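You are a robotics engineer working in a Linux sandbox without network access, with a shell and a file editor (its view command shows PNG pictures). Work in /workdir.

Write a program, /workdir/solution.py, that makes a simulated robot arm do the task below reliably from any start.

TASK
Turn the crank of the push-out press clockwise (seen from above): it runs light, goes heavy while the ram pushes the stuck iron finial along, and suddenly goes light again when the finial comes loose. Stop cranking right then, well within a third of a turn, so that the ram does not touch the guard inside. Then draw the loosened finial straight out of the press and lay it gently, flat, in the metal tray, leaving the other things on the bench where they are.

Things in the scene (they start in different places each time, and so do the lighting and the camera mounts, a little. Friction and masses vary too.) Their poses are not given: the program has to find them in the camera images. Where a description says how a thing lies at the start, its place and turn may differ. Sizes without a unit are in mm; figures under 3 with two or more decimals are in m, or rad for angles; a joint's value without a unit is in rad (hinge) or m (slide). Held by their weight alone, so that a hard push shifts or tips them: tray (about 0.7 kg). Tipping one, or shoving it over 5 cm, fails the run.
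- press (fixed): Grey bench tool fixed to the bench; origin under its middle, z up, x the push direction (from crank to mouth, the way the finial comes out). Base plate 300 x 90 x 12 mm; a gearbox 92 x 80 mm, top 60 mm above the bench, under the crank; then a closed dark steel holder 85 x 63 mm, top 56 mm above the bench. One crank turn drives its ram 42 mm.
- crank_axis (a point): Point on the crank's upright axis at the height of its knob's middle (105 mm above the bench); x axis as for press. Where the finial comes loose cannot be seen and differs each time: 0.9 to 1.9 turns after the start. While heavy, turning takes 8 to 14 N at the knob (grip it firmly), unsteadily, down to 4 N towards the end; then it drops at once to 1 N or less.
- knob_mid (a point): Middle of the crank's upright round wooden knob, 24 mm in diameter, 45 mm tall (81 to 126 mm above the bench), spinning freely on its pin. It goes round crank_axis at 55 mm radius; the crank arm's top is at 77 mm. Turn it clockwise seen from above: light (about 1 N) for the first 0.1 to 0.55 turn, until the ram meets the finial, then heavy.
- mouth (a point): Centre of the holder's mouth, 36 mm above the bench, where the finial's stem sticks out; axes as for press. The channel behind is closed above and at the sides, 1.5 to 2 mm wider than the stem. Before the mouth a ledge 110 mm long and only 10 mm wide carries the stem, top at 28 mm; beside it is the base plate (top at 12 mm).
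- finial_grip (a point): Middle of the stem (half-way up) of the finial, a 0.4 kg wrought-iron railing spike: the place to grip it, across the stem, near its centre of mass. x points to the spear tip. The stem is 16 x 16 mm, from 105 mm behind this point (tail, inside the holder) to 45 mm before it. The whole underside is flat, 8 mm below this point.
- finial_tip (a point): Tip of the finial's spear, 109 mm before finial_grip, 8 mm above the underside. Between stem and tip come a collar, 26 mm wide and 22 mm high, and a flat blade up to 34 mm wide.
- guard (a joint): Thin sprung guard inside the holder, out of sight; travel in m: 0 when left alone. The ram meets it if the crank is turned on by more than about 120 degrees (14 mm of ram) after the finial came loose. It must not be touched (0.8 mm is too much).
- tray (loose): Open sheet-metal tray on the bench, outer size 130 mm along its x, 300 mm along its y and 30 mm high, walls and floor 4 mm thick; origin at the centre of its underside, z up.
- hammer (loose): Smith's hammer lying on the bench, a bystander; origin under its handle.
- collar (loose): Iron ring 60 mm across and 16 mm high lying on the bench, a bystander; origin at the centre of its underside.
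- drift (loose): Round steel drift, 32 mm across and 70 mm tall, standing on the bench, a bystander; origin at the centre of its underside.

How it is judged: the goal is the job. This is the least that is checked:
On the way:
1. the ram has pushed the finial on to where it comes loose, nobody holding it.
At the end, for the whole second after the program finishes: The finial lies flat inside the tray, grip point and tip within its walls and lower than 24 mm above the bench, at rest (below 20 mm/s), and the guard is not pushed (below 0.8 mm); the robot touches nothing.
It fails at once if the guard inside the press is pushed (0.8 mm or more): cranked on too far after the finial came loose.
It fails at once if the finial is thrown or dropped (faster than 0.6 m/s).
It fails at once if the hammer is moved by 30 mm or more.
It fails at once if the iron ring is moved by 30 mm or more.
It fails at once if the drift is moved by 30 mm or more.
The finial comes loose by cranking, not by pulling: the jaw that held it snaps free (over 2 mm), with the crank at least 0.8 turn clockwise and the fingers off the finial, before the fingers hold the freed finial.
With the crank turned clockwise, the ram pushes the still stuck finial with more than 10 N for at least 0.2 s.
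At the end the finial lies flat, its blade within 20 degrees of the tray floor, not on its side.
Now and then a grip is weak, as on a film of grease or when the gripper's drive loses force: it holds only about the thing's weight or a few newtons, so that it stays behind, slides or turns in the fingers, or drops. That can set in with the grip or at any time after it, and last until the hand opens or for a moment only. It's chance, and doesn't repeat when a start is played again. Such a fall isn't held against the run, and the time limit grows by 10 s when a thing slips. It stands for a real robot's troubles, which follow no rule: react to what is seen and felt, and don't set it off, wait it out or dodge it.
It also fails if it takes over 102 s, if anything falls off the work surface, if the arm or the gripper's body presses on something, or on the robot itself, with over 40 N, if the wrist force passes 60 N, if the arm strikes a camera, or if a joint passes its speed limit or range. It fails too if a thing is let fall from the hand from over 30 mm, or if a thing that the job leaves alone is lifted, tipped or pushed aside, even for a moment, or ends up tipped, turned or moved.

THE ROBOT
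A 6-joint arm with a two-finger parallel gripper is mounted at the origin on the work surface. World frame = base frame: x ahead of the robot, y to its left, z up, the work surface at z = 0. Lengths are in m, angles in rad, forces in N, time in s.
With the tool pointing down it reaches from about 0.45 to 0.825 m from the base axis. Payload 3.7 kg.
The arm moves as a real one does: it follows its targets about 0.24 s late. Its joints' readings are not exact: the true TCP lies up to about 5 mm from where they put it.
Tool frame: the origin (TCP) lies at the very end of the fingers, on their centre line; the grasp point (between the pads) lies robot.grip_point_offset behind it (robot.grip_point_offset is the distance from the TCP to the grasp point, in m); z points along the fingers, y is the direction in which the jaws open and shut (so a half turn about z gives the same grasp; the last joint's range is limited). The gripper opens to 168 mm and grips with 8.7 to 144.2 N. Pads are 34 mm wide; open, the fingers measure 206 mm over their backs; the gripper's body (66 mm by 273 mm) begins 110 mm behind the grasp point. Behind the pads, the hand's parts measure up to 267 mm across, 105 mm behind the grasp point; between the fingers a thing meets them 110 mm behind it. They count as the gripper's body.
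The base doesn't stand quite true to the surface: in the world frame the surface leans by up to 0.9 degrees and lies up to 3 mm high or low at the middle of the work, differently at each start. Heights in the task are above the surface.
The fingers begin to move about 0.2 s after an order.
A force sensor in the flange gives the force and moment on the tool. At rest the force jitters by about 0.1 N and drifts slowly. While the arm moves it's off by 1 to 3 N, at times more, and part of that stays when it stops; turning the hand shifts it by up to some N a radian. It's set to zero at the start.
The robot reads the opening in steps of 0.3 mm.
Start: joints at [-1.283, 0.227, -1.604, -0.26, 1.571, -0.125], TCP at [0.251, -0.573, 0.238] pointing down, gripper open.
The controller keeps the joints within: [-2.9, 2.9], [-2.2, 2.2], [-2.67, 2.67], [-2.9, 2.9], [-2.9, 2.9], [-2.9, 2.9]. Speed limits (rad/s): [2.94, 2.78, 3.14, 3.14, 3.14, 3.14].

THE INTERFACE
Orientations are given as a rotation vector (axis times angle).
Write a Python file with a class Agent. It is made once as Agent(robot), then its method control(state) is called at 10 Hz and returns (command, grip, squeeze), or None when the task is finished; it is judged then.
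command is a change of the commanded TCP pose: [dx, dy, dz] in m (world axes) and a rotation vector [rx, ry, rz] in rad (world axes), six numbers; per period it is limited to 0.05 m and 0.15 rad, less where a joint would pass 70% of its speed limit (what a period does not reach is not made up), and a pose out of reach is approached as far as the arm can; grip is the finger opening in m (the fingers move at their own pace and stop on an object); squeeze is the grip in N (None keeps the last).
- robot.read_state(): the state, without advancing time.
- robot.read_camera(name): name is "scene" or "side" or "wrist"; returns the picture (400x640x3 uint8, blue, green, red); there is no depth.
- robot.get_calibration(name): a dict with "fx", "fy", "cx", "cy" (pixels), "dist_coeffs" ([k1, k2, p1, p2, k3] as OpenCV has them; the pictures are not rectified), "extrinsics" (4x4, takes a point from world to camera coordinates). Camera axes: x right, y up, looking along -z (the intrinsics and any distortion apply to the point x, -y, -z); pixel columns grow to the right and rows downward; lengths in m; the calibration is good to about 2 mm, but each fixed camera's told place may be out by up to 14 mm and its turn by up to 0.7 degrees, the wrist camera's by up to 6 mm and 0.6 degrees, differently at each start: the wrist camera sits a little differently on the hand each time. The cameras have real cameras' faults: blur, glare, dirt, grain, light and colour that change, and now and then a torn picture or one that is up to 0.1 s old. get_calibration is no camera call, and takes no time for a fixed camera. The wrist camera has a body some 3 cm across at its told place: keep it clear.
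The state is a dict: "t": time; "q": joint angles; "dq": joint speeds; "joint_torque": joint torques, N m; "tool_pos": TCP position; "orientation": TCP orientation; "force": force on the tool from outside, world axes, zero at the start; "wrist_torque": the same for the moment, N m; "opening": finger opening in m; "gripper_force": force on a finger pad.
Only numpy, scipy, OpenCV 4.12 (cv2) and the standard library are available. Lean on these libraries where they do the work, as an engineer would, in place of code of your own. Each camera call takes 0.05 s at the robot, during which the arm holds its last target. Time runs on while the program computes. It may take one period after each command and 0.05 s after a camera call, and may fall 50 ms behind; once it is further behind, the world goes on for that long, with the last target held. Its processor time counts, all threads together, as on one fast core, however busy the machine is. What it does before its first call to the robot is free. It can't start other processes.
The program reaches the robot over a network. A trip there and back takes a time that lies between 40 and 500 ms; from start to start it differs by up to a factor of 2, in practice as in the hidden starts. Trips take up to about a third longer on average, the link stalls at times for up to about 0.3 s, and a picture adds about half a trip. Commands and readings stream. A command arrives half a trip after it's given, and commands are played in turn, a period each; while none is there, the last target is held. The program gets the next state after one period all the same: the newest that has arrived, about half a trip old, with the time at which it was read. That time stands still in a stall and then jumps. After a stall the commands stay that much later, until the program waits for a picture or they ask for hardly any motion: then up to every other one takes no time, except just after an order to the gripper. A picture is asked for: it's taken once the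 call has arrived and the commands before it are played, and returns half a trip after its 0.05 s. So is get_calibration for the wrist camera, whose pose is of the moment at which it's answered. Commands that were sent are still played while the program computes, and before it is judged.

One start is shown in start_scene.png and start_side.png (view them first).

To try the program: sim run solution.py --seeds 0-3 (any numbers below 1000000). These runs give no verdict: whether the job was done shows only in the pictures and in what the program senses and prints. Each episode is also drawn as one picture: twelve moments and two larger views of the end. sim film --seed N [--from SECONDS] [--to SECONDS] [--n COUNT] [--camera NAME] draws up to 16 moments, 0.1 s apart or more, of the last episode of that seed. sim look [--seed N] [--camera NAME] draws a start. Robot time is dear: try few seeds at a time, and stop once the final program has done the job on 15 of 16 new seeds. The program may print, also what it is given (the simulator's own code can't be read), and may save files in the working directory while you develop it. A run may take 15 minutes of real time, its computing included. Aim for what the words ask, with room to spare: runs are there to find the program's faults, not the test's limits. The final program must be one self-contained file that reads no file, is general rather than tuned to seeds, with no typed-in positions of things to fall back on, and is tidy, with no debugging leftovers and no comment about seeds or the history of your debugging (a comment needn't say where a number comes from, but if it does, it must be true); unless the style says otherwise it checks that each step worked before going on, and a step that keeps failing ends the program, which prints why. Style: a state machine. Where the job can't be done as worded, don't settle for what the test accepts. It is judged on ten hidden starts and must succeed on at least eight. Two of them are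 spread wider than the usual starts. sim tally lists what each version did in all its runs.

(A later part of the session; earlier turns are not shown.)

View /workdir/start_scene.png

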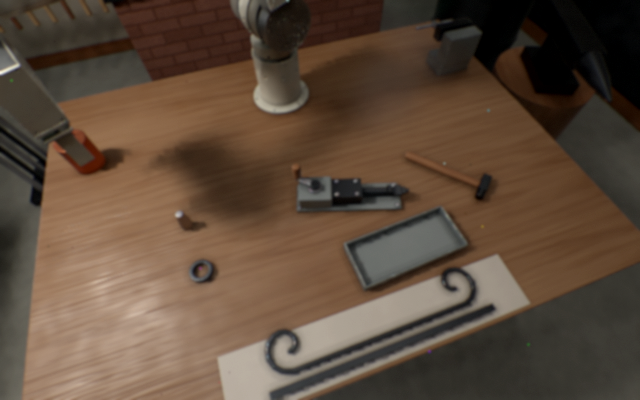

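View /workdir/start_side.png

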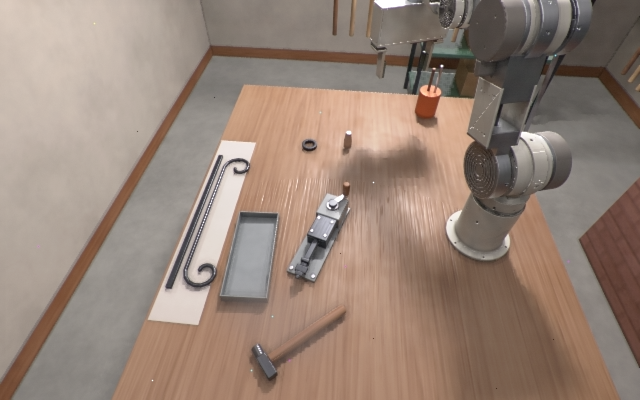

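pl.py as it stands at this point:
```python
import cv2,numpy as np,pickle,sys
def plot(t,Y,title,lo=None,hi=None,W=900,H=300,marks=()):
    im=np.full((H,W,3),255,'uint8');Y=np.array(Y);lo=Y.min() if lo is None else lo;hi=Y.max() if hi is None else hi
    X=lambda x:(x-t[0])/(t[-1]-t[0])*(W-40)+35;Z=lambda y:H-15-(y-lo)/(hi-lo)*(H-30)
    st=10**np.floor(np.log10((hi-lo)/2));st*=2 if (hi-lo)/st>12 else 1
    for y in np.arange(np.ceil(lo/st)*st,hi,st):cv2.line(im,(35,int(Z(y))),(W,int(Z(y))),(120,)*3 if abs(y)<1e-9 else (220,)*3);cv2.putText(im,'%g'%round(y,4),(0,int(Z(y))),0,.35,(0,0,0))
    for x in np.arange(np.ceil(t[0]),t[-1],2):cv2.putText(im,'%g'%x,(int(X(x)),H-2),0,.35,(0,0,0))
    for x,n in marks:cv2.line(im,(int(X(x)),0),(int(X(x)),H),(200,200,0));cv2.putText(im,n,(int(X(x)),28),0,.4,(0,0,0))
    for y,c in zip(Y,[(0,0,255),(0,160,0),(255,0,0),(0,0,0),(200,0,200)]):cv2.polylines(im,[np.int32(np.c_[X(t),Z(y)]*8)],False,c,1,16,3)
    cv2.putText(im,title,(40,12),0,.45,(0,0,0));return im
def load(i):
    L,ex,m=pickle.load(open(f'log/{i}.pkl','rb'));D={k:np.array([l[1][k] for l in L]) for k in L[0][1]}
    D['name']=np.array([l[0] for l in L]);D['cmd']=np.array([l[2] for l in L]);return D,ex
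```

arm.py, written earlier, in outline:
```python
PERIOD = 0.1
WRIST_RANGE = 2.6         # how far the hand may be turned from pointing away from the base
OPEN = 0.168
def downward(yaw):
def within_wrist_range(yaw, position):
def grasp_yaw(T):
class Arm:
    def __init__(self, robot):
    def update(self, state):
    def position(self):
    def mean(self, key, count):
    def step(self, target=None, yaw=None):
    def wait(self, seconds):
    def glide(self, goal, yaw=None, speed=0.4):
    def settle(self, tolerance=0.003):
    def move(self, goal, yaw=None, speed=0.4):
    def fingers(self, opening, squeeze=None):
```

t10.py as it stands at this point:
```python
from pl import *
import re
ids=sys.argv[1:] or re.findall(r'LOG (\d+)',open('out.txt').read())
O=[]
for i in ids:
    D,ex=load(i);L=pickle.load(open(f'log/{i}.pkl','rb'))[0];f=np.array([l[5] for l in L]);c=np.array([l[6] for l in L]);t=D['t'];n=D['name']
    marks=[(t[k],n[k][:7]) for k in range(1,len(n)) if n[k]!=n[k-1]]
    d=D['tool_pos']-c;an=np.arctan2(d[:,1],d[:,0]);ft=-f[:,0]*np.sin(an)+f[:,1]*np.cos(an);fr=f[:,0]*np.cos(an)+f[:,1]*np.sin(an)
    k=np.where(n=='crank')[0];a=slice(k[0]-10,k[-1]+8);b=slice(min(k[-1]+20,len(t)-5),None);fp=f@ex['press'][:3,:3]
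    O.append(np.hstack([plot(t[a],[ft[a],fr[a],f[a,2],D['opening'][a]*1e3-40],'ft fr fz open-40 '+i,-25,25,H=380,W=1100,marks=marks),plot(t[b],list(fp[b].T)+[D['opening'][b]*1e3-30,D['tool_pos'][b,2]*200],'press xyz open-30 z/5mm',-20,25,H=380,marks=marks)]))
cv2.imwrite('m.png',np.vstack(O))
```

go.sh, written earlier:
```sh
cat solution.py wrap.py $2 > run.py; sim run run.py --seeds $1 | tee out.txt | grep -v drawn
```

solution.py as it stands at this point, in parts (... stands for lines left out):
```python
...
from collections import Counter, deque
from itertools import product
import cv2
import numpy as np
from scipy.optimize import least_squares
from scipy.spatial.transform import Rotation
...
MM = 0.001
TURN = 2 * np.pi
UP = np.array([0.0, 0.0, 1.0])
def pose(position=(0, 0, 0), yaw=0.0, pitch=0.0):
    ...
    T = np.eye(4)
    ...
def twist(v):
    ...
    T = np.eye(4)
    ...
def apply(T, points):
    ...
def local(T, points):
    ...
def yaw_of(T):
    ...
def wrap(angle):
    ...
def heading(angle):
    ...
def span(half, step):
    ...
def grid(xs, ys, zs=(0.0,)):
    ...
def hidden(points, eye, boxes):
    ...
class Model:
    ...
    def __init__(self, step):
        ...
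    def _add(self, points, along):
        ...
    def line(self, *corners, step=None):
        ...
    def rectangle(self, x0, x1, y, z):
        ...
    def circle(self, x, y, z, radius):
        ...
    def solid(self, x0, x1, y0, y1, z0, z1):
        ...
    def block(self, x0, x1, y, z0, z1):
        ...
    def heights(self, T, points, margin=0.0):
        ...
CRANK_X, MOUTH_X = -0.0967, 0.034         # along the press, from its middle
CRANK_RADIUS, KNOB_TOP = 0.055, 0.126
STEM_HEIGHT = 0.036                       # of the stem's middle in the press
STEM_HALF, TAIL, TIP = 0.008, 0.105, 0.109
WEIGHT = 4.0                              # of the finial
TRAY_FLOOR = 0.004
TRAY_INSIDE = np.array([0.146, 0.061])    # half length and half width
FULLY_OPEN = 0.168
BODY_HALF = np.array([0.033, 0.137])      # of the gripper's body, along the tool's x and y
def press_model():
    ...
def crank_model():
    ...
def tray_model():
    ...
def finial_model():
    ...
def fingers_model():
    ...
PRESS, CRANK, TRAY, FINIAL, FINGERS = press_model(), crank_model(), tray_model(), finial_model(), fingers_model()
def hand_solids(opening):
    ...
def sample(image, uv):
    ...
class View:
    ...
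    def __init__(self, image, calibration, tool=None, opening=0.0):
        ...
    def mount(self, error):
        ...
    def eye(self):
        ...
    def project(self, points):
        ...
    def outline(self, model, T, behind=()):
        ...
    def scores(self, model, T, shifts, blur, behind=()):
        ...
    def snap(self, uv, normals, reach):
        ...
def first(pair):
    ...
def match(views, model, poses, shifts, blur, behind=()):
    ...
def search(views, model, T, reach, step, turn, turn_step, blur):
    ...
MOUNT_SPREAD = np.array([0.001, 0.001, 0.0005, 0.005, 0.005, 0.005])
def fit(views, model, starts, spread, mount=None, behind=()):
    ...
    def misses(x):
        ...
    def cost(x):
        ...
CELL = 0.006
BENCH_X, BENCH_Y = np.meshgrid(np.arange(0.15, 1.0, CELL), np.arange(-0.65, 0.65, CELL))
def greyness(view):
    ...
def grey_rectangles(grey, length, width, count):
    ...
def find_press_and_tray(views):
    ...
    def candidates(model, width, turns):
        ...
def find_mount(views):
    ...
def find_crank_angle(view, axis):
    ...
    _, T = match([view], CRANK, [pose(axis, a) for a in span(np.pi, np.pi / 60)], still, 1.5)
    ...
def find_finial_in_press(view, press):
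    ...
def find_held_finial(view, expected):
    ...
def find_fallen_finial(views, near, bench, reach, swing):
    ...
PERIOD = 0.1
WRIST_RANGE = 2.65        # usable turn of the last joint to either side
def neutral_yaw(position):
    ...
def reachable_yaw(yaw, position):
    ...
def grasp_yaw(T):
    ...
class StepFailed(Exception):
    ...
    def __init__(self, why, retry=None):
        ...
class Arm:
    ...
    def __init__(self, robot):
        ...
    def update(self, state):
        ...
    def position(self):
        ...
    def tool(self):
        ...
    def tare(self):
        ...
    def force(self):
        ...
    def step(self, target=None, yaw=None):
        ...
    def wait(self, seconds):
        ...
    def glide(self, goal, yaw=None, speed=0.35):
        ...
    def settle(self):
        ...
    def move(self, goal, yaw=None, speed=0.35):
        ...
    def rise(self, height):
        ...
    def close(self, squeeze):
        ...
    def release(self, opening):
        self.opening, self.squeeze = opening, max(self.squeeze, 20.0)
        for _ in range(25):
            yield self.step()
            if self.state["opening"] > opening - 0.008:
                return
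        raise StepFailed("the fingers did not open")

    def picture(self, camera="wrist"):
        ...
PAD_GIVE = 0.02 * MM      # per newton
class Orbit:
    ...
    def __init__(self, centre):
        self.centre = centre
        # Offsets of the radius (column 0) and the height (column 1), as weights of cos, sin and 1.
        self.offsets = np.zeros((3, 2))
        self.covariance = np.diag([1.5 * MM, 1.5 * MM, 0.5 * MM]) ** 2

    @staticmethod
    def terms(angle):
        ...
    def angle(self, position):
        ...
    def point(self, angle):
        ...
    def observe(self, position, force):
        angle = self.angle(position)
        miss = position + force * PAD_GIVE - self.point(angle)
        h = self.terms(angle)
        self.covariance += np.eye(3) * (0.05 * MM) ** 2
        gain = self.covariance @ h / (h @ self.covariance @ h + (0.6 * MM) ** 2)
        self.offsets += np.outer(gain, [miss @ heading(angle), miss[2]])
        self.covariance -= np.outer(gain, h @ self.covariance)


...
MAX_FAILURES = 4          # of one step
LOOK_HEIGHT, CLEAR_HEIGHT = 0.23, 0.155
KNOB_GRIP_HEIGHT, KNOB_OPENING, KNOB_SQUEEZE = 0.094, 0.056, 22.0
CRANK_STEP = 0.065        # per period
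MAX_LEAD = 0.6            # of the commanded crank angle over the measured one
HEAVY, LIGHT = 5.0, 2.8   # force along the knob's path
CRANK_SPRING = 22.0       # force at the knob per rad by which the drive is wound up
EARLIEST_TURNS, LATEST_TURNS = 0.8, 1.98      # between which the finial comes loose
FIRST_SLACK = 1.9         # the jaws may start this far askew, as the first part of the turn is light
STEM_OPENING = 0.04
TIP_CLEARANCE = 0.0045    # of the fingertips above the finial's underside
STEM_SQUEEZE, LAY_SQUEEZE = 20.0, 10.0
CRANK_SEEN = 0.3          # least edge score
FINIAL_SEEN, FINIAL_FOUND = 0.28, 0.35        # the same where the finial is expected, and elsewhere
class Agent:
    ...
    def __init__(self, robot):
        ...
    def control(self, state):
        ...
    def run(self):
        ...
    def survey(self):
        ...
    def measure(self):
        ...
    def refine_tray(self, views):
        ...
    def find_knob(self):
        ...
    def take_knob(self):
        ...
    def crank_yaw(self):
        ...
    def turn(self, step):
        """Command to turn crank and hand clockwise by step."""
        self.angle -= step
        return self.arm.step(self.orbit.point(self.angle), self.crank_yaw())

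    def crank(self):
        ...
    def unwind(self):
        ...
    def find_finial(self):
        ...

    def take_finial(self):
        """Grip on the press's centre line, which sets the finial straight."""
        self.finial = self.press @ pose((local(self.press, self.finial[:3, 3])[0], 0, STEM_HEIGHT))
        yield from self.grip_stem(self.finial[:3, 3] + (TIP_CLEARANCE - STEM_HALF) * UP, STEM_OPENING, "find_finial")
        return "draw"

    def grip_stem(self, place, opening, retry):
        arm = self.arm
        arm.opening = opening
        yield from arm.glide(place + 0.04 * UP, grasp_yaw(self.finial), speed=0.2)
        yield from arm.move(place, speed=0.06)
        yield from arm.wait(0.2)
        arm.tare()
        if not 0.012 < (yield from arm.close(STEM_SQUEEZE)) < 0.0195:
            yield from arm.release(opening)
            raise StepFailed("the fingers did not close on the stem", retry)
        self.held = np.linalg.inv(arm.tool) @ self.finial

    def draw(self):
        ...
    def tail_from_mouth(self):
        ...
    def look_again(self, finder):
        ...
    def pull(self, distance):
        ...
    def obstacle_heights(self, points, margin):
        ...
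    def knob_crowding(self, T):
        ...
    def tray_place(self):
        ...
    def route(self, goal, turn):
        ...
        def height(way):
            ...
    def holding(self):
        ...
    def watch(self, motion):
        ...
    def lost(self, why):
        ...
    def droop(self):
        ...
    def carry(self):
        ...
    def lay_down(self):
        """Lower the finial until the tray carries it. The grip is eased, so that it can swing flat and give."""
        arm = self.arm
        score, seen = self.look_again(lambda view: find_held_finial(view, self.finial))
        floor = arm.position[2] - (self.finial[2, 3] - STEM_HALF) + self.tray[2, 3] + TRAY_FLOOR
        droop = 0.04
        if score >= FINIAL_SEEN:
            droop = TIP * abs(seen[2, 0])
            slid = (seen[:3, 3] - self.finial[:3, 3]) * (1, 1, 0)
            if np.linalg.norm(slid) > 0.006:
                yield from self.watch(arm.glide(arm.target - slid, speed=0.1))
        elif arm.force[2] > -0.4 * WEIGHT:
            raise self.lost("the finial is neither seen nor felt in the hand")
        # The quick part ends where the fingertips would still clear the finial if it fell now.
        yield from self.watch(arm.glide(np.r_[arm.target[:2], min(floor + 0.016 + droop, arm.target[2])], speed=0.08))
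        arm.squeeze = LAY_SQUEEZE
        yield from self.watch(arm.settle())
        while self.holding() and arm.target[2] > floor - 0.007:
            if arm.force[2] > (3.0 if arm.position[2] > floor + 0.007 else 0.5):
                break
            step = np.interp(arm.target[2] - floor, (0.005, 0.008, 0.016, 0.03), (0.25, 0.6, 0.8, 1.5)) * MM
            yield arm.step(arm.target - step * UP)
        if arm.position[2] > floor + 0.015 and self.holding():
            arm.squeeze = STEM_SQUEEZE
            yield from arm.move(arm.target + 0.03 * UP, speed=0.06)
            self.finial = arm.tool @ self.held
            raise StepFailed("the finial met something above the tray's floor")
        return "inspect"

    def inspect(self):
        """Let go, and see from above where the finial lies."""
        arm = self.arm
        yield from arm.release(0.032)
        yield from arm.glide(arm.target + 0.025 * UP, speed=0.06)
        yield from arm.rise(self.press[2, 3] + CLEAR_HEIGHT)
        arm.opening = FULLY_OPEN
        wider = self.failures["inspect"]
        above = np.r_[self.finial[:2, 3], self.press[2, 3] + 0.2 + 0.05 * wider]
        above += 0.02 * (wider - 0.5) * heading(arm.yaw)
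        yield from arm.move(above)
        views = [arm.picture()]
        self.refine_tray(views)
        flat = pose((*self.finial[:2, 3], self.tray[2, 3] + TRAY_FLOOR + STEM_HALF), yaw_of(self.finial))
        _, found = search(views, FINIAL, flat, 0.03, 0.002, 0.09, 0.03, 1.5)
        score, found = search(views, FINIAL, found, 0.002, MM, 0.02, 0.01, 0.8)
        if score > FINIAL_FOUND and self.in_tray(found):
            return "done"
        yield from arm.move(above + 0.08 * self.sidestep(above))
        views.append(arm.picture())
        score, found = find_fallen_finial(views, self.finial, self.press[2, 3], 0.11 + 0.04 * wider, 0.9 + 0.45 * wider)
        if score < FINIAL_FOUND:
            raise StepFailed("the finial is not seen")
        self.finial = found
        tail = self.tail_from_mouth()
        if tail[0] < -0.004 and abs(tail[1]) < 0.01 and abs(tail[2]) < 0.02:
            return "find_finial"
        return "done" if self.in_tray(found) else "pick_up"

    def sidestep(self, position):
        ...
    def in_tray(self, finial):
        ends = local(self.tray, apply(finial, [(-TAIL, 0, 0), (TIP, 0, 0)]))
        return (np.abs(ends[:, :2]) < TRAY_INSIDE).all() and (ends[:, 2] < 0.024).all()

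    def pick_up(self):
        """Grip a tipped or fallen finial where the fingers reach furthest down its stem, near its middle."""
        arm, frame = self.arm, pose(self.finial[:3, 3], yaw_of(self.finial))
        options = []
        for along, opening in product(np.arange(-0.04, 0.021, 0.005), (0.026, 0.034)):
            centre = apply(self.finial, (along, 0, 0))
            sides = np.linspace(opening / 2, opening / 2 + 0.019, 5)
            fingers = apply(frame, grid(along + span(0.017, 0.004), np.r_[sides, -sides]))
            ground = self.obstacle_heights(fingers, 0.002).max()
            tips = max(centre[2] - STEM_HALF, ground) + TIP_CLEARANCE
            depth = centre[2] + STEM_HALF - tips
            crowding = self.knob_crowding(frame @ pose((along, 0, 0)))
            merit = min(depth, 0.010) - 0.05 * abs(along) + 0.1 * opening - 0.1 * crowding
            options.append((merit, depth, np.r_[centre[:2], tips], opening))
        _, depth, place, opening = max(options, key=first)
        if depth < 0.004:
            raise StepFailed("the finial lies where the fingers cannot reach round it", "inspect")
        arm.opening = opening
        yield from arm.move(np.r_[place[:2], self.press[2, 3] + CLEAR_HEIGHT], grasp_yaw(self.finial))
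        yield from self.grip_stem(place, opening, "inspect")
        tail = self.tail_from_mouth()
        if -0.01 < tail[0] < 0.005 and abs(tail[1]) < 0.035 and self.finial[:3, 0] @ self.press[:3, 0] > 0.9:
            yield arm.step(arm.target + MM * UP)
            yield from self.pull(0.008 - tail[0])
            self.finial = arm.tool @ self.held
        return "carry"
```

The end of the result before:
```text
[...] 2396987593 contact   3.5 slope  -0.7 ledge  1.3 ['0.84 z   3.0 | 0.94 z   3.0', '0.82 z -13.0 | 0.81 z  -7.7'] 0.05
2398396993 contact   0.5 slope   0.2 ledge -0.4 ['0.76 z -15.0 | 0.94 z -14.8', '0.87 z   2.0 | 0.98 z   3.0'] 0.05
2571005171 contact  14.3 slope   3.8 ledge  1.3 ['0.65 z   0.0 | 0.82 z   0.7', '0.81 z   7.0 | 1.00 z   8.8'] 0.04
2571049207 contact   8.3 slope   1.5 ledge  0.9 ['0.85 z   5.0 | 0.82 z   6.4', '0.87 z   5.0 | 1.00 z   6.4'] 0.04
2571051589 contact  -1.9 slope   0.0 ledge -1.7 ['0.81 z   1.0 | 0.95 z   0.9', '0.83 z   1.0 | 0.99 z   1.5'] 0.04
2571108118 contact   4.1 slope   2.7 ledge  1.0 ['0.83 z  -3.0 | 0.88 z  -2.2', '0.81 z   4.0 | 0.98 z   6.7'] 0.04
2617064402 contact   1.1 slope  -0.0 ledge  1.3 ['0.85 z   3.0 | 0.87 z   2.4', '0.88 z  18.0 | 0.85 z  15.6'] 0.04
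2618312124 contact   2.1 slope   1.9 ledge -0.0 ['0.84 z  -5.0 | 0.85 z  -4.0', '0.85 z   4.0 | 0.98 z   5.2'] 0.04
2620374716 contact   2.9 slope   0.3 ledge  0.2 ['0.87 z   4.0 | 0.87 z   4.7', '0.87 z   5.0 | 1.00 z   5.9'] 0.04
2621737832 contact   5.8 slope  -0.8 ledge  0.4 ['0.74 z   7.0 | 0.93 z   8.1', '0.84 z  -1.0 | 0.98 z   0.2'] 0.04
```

```bash
cd /workdir; sim film --seed 200 --from 56.5 --to 60.5 --n 9 --camera wrist; python3 - <<'E'
from pl import *
np.set_printoptions(precision=2,suppress=True,linewidth=150)
for i in('2571005171','2621737832'):
    D,ex=load(i);k=np.where(D['name']=='inspect')[0][0];print(np.c_[D['t'],D['cmd'][:,2]*1e3,D['tool_pos'][:,2]*1e3,D['opening']*1e3,D['gripper_force'],D['force'],D['wrist_torque']][k-14:k+8])
E
```

```text
picture: /workdir/pics/part_1_200.png
[[ 57.86  28.13  39.64  15.81   9.98   0.4   -1.05  -3.94   0.02  -0.05  -0.01]
 [ 57.95  28.13  33.41  15.81   9.98   0.82  -0.27  -4.82   0.02  -0.03  -0.  ]
 [ 58.06  28.13  30.04  15.81  10.    -0.12   0.17  -4.1    0.03  -0.01   0.  ]
 [ 58.15  28.13  29.88  15.81   9.99  -0.04  -0.23  -4.     0.01  -0.04  -0.01]
 [ 58.23  27.32  30.19  15.81   9.99  -0.    -0.22  -4.39   0.01  -0.03  -0.01]
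 [ 58.35  26.54  30.08  15.81   9.99   0.23  -0.19  -3.94   0.02  -0.03   0.  ]
 [ 58.46  25.77  29.55  15.81   9.99   0.05  -0.32  -4.53   0.02   0.     0.  ]
 [ 58.53  25.03  29.28  15.81   9.99  -0.03  -0.03  -4.32   0.02  -0.    -0.01]
 [ 58.65  24.3   28.71  15.81   9.99   0.17  -0.42  -4.12   0.03  -0.02  -0.  ]
 [ 58.74  23.59  27.99  15.81   9.99   0.25   0.02  -3.79   0.03  -0.03  -0.01]
 [ 58.83  22.9   27.29  15.81   9.99   0.01  -0.73  -4.06   0.03  -0.02  -0.02]
 [ 58.96  22.22  26.27  15.81   9.99   0.64  -0.58  -4.08   0.02  -0.02  -0.  ]
 [ 59.05  21.57  25.62  15.81   9.99   0.37  -0.22  -3.48   0.02  -0.03  -0.01]
 [ 59.16  20.93  24.9   15.81   9.99   0.11   0.36  -3.56   0.05   0.    -0.  ]
 [ 59.25  20.93  24.51  15.81  10.02  -6.27   2.52   7.31   0.56   1.92  -0.  ]
 [ 59.36  20.93  24.44  15.81  10.03  -8.27   2.73  10.61   0.62   2.47  -0.  ]
 [ 59.46  20.93  24.32  15.5   20.04 -13.67   3.97  19.51   1.16   3.99  -0.03]
 [ 59.55  20.93  24.3   15.5   20.05 -16.43   4.67  23.66   1.35   4.72  -0.04]
 [ 59.66  20.93  23.53  21.89   0.     0.01   0.2   -0.42   0.02   0.04   0.01]
 [ 59.76  25.93  22.37  30.7    0.     0.86   0.17  -0.71   0.04   0.02   0.01]
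 [ 59.86  30.93  21.95  31.92   0.     0.39  -0.1    0.15   0.02  -0.01  -0.  ]
 [ 59.94  35.93  21.93  31.92   0.     0.47  -0.22   0.28   0.02  -0.01  -0.01]]
[[ 58.41  22.95  26.13  15.5    9.99  -2.65   1.51  -3.95   0.07   0.06  -0.05]
 [ 58.51  22.58  25.53  15.5    9.99  -2.89   1.21  -3.91   0.06   0.06  -0.05]
 [ 58.62  22.25  24.93  15.5    9.99  -2.82   1.19  -3.88   0.06   0.06  -0.05]
 [ 58.7   21.96  24.52  15.5    9.99  -2.69   1.16  -4.28   0.06   0.05  -0.05]
 [ 58.81  21.7   24.04  15.5    9.99  -2.84   1.26  -4.05   0.06   0.05  -0.04]
 [ 58.89  21.45  23.72  15.5    9.99  -2.59   1.07  -3.94   0.06   0.07  -0.05]
 [ 59.01  21.2   23.31  15.5    9.99  -2.3    1.33  -3.51   0.06   0.06  -0.05]
 [ 59.12  20.95  22.98  15.5    9.99  -2.07   1.82  -3.69   0.06   0.05  -0.05]
 [ 59.21  20.7   22.73  15.5    9.99  -2.31   1.36  -3.51   0.07   0.04  -0.04]
 [ 59.29  20.45  22.51  15.5    9.99  -2.39   1.65  -3.5    0.07   0.05  -0.05]
 [ 59.41  20.2   22.21  15.5    9.99  -2.17   1.63  -3.65   0.06   0.04  -0.05]
 [ 59.5   19.95  21.97  15.5    9.99  -2.     1.49  -3.69   0.06   0.05  -0.04]
 [ 59.61  19.7   21.73  15.5    9.99  -1.98   1.21  -3.19   0.01   0.08  -0.04]
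 [ 59.71  19.45  21.62  15.5   10.    -3.18   1.44  -0.76   0.14   0.43  -0.04]
 [ 59.8   19.45  21.56  15.5   10.02  -5.46   1.77   2.04   0.23   1.03  -0.03]
 [ 59.9   19.45  21.5   15.81  10.03  -8.62   2.15   6.37   0.31   1.94  -0.05]
 [ 60.    19.45  21.47  15.2   20.04 -10.21   2.29   8.68   0.38   2.4   -0.05]
 [ 60.11  19.45  21.45  15.2   20.04 -11.25   2.32  10.23   0.43   2.68  -0.06]
 [ 60.21  19.45  21.15  23.71   0.    -2.08   1.15  -0.01   0.06   0.04  -0.04]
 [ 60.31  24.45  20.68  31.01   0.    -1.84   1.05  -0.21   0.06   0.05  -0.04]
 [ 60.41  29.45  20.52  31.92   0.    -1.85   0.95  -0.08   0.06   0.04  -0.03]
 [ 60.5   34.45  20.44  31.92   0.    -2.45   0.89  -0.09   0.06   0.05  -0.05]]
```

View /workdir/pics/part_1_200.png

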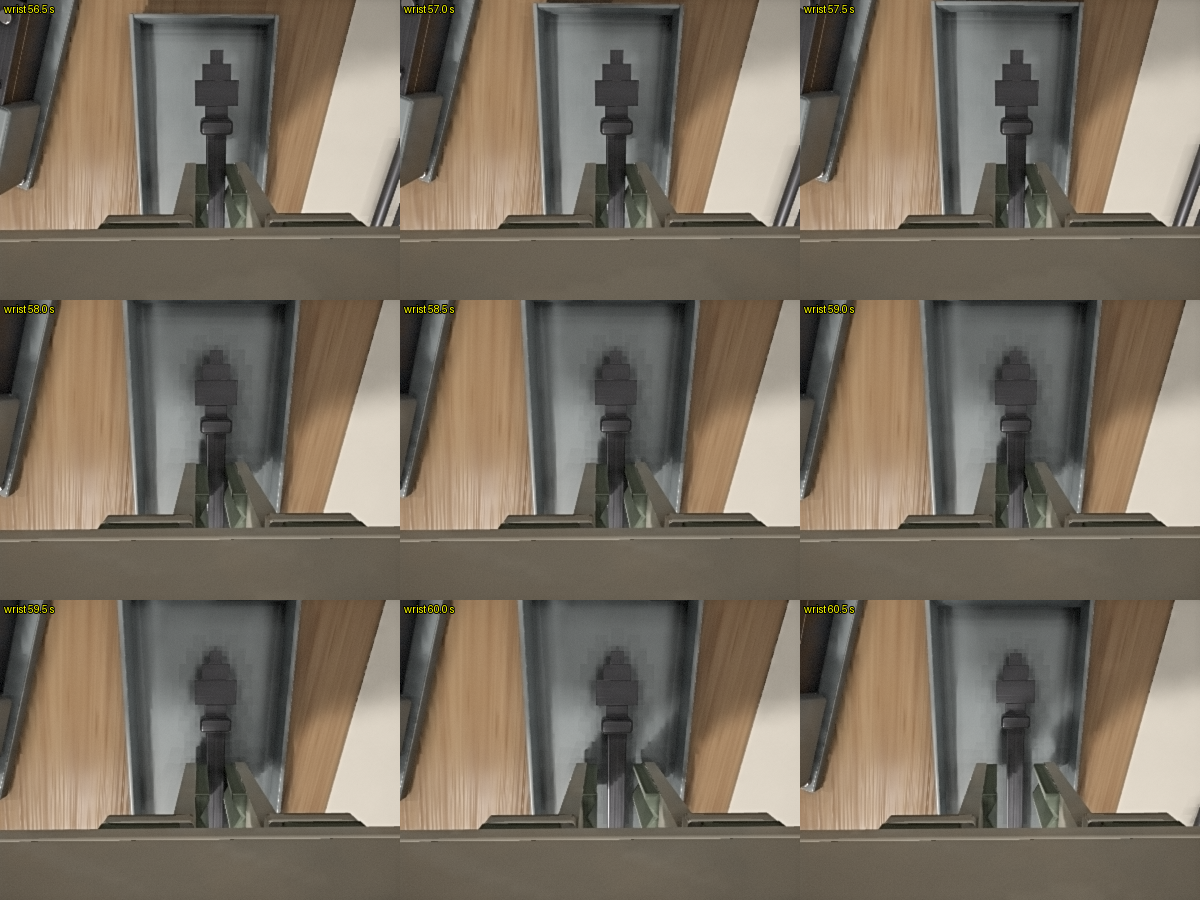

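```bash
cd /workdir; python3 - <<'E'
exec(open('ed.py').read())
rep("self.opening, self.squeeze = opening, max(self.squeeze, 20.0)","self.opening = opening")
rep("droop = TIP * abs(seen[2, 0])","droop = max(TIP * abs(seen[2, 0]) - 0.007, 0)")
between("        # The quick part ends","            arm.squeeze = STEM_SQUEEZE",'''        # The floor's height is only good to a centimetre or so, hence the long slow part.
        yield from self.watch(arm.glide(np.r_[arm.target[:2], min(floor + 0.024 + droop, arm.target[2])], speed=0.08))
        arm.squeeze = LAY_SQUEEZE
        yield from self.watch(arm.settle())
        while self.holding() and arm.target[2] > floor - 0.012:
            if arm.force[2] > (3.0 if arm.position[2] > floor + 0.007 else 0.5):
                break
            step = np.interp(arm.target[2] - floor, (0.004, 0.008, 0.02, 0.03), (0.35, 0.55, 0.65, 1.5)) * MM
            yield arm.step(arm.target - step * UP)
        if arm.position[2] > floor + 0.021 and self.holding():
''')
rep("""        score, found = search(views, FINIAL, found, 0.002, MM, 0.02, 0.01, 0.8)
""","""        nearby = grid(span(0.003, MM), span(0.003, MM), span(0.009, 0.003))
        score, found = match(views, FINIAL, [found @ pose(yaw=a) for a in span(0.02, 0.01)], nearby, 0.8)
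""")
rep("""        return (np.abs(ends[:, :2]) < TRAY_INSIDE).all() and (ends[:, 2] < 0.024).all()""","""        level = np.ptp(ends[:, 2]) < 0.016 and ends[:, 2].mean() < 0.028
        return level and (np.abs(ends[:, :2]) < TRAY_INSIDE).all()""")
between("    def grip_stem","        if not 0.012",'''    def grip_stem(self, place, opening, retry, feel=0.0):
        """Grip with the fingertips at place, feeling for the ground over the last stretch feel."""
        arm = self.arm
        arm.opening = opening
        yield from arm.glide(place + 0.04 * UP, grasp_yaw(self.finial), speed=0.2)
        yield from arm.move(place + feel * UP, speed=0.06)
        yield from arm.wait(0.2)
        arm.tare()
        while arm.target[2] > place[2] + 0.1 * MM:
            if arm.force[2] > 3:
                yield from arm.move(np.r_[place[:2], arm.position[2] + 0.004])
                break
            yield arm.step(arm.target - 0.25 * MM * UP)
''')
rep('self.grip_stem(place, opening, "inspect")','self.grip_stem(place, opening, "inspect", feel=0.006)')
rep("""        self.covariance = np.diag([1.5 * MM, 1.5 * MM, 0.5 * MM]) ** 2
""","""        self.covariance = np.diag([1.5 * MM, 1.5 * MM, 0.5 * MM]) ** 2
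        self.trim = 0.0       # of the commanded height, against a steady pull up or down
""")
rep("""        h = self.terms(angle)
""","""        self.trim = np.clip(self.trim + 0.001 * MM * force[2], -2 * MM, 2 * MM)
        h = self.terms(angle)
""")
rep("self.arm.step(self.orbit.point(self.angle), self.crank_yaw())","self.arm.step(self.orbit.point(self.angle) + self.orbit.trim * UP, self.crank_yaw())")
save()
E
cat > inj.py <<'E'

_B=Agent
class Agent(_B):
    def control(s,st):
        out=_B.control(s,st)
        if not hasattr(s,'_k'): s._k=0
        if out is None or not hasattr(s,'axis'): return out
        x=s.press[:2,3]
        n,a,d=[('carry',21,6),('crank',1e9,0),('lay_down',2,6),('carry',0,8)][int(np.argmin([np.linalg.norm(x-q) for q in ((.487,.009),(.508,-.044),(.517,-.165),(.464,.052))]))]
        if s.name==n or s._k>a: s._k+=1
        if a<s._k<=a+d:
            if s._k==a+1: print('!!INJECT',end=' ')
            return out[0],0.026,out[2]
        return out
E
sh go.sh 200,201,202,207 inj.py | grep -v printed; python3 t10.py
```

View /workdir/m.png

```text
seed 200: ran (94.0 s, 3.17 s of it while the program computed)
  peaks (forces smoothed over 0.04 s; joint_speed as a share of its limit): {'wrist_N': 26.7, 'joint_speed': 0.43}
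    <press_and_tray 0.81 1.11> [0.0 survey] LOG 2781456427
    [0.9 measure] <mount [ 1.2 -2.2  4.2]> <crank_angle 0.61> [7.5 take_knob] [11.5 crank] [18.5 unwind] [20.2 take_knob] [24.5 crank] [30.8 unwind] [32.3 take_knob] [36.5 crank] [39.9 find_finial] {turns 1.35 over 33 deg, orbit [-1.2 -0.3 -0.9]} <finial_in_press 0.53> [44.3 take_finial] [47.8 draw] <finial_in_press 0.44> <finial_in_press 0.39> [51.3 carry] !!INJECT carry failed: the finial slipped out of the fingers
    [55.1 inspect] <fallen_finial 0.39> [59.8 pick_up] [68.0 carry] carry failed: the finial slipped out of the fingers
    [68.7 inspect] <fallen_finial 0.40> [73.2 pick_up] [81.3 carry] <held_finial 0.66> [84.4 lay_down] [89.2 inspect] The finial lies in the tray.
    [92.2 done] 
seed 201: ran (69.82 s, 1.05 s of it while the program computed)
  peaks (forces smoothed over 0.04 s; joint_speed as a share of its limit): {'wrist_N': 28.42, 'joint_speed': 0.43}
    <press_and_tray 0.76 1.07> [0.0 survey] LOG 2781363650
    [0.8 measure] <mount [-1.2 -1.6  4.2]> <crank_angle 0.63> [7.2 take_knob] [11.0 crank] [21.8 unwind] [23.4 take_knob] [27.6 crank] [33.7 unwind] [35.1 take_knob] [39.3 crank] [41.5 find_finial] {turns 1.62 over 30 deg, orbit [ 0.7 -0.6  1.1]} <finial_in_press 0.29> [45.4 take_finial] take_finial failed: the fingers did not close on the stem
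    [49.8 find_finial] <finial_in_press 0.32> [51.9 take_finial] take_finial failed: the fingers did not close on the stem
    [56.1 find_finial] <finial_in_press 0.31> [58.0 take_finial] take_finial failed: the fingers did not close on the stem
    [62.2 find_finial] <finial_in_press 0.31> [64.3 take_finial] take_finial failed: the fingers did not close on the stem
    Stopping: the job is not done, because the fingers did not close on the stem.
seed 202: ran (88.92 s, 2.15 s of it while the program computed)
  peaks (forces smoothed over 0.04 s; joint_speed as a share of its limit): {'wrist_N': 27.6, 'joint_speed': 0.43}
    <press_and_tray 0.70 1.04> [0.0 survey] LOG 2781213657
    [0.9 measure] <mount [-4.6 -2.6  3.9]> <crank_angle 0.53> [7.8 take_knob] [12.0 crank] [18.8 unwind] [20.3 take_knob] [24.6 crank] [30.9 unwind] [32.4 take_knob] [36.7 crank] [42.7 unwind] [44.0 take_knob] [48.2 crank] [50.3 find_finial] {turns 1.72 over 29 deg, orbit [ 0.7 -0.  -0.3]} <finial_in_press 0.57> [54.1 take_finial] [57.6 draw] <finial_in_press 0.64> [59.2 carry] !!INJECT carry failed: the finial slipped out of the fingers
    [60.9 inspect] <fallen_finial 0.55> [65.2 pick_up] [73.0 carry] <held_finial 0.75> [76.5 lay_down] [84.0 inspect] The finial lies in the tray.
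    [87.0 done] 
seed 207: ran (65.02 s, 0.98 s of it while the program computed)
  peaks (forces smoothed over 0.04 s; joint_speed as a share of its limit): {'wrist_N': 32.65, 'joint_speed': 0.45}
    <press_and_tray 0.67 0.95> [0.0 survey] LOG 2781372506
    [0.8 measure] <mount [ 4.4 -4.8  2.8]> <crank_angle 0.67> [7.3 take_knob] [11.3 crank] [22.4 unwind] [24.0 take_knob] [28.2 crank] [34.4 unwind] [36.0 take_knob] [40.1 crank] [42.4 find_finial] {turns 1.65 over 26 deg, orbit [ 1.5 -0.1  1.7]} <finial_in_press 0.56> [46.1 take_finial] [49.5 draw] <finial_in_press 0.66> [51.0 carry] <held_finial 0.77> [54.9 lay_down] [60.4 inspect] The finial lies in the tray.
    [63.3 done] 
4 run
```

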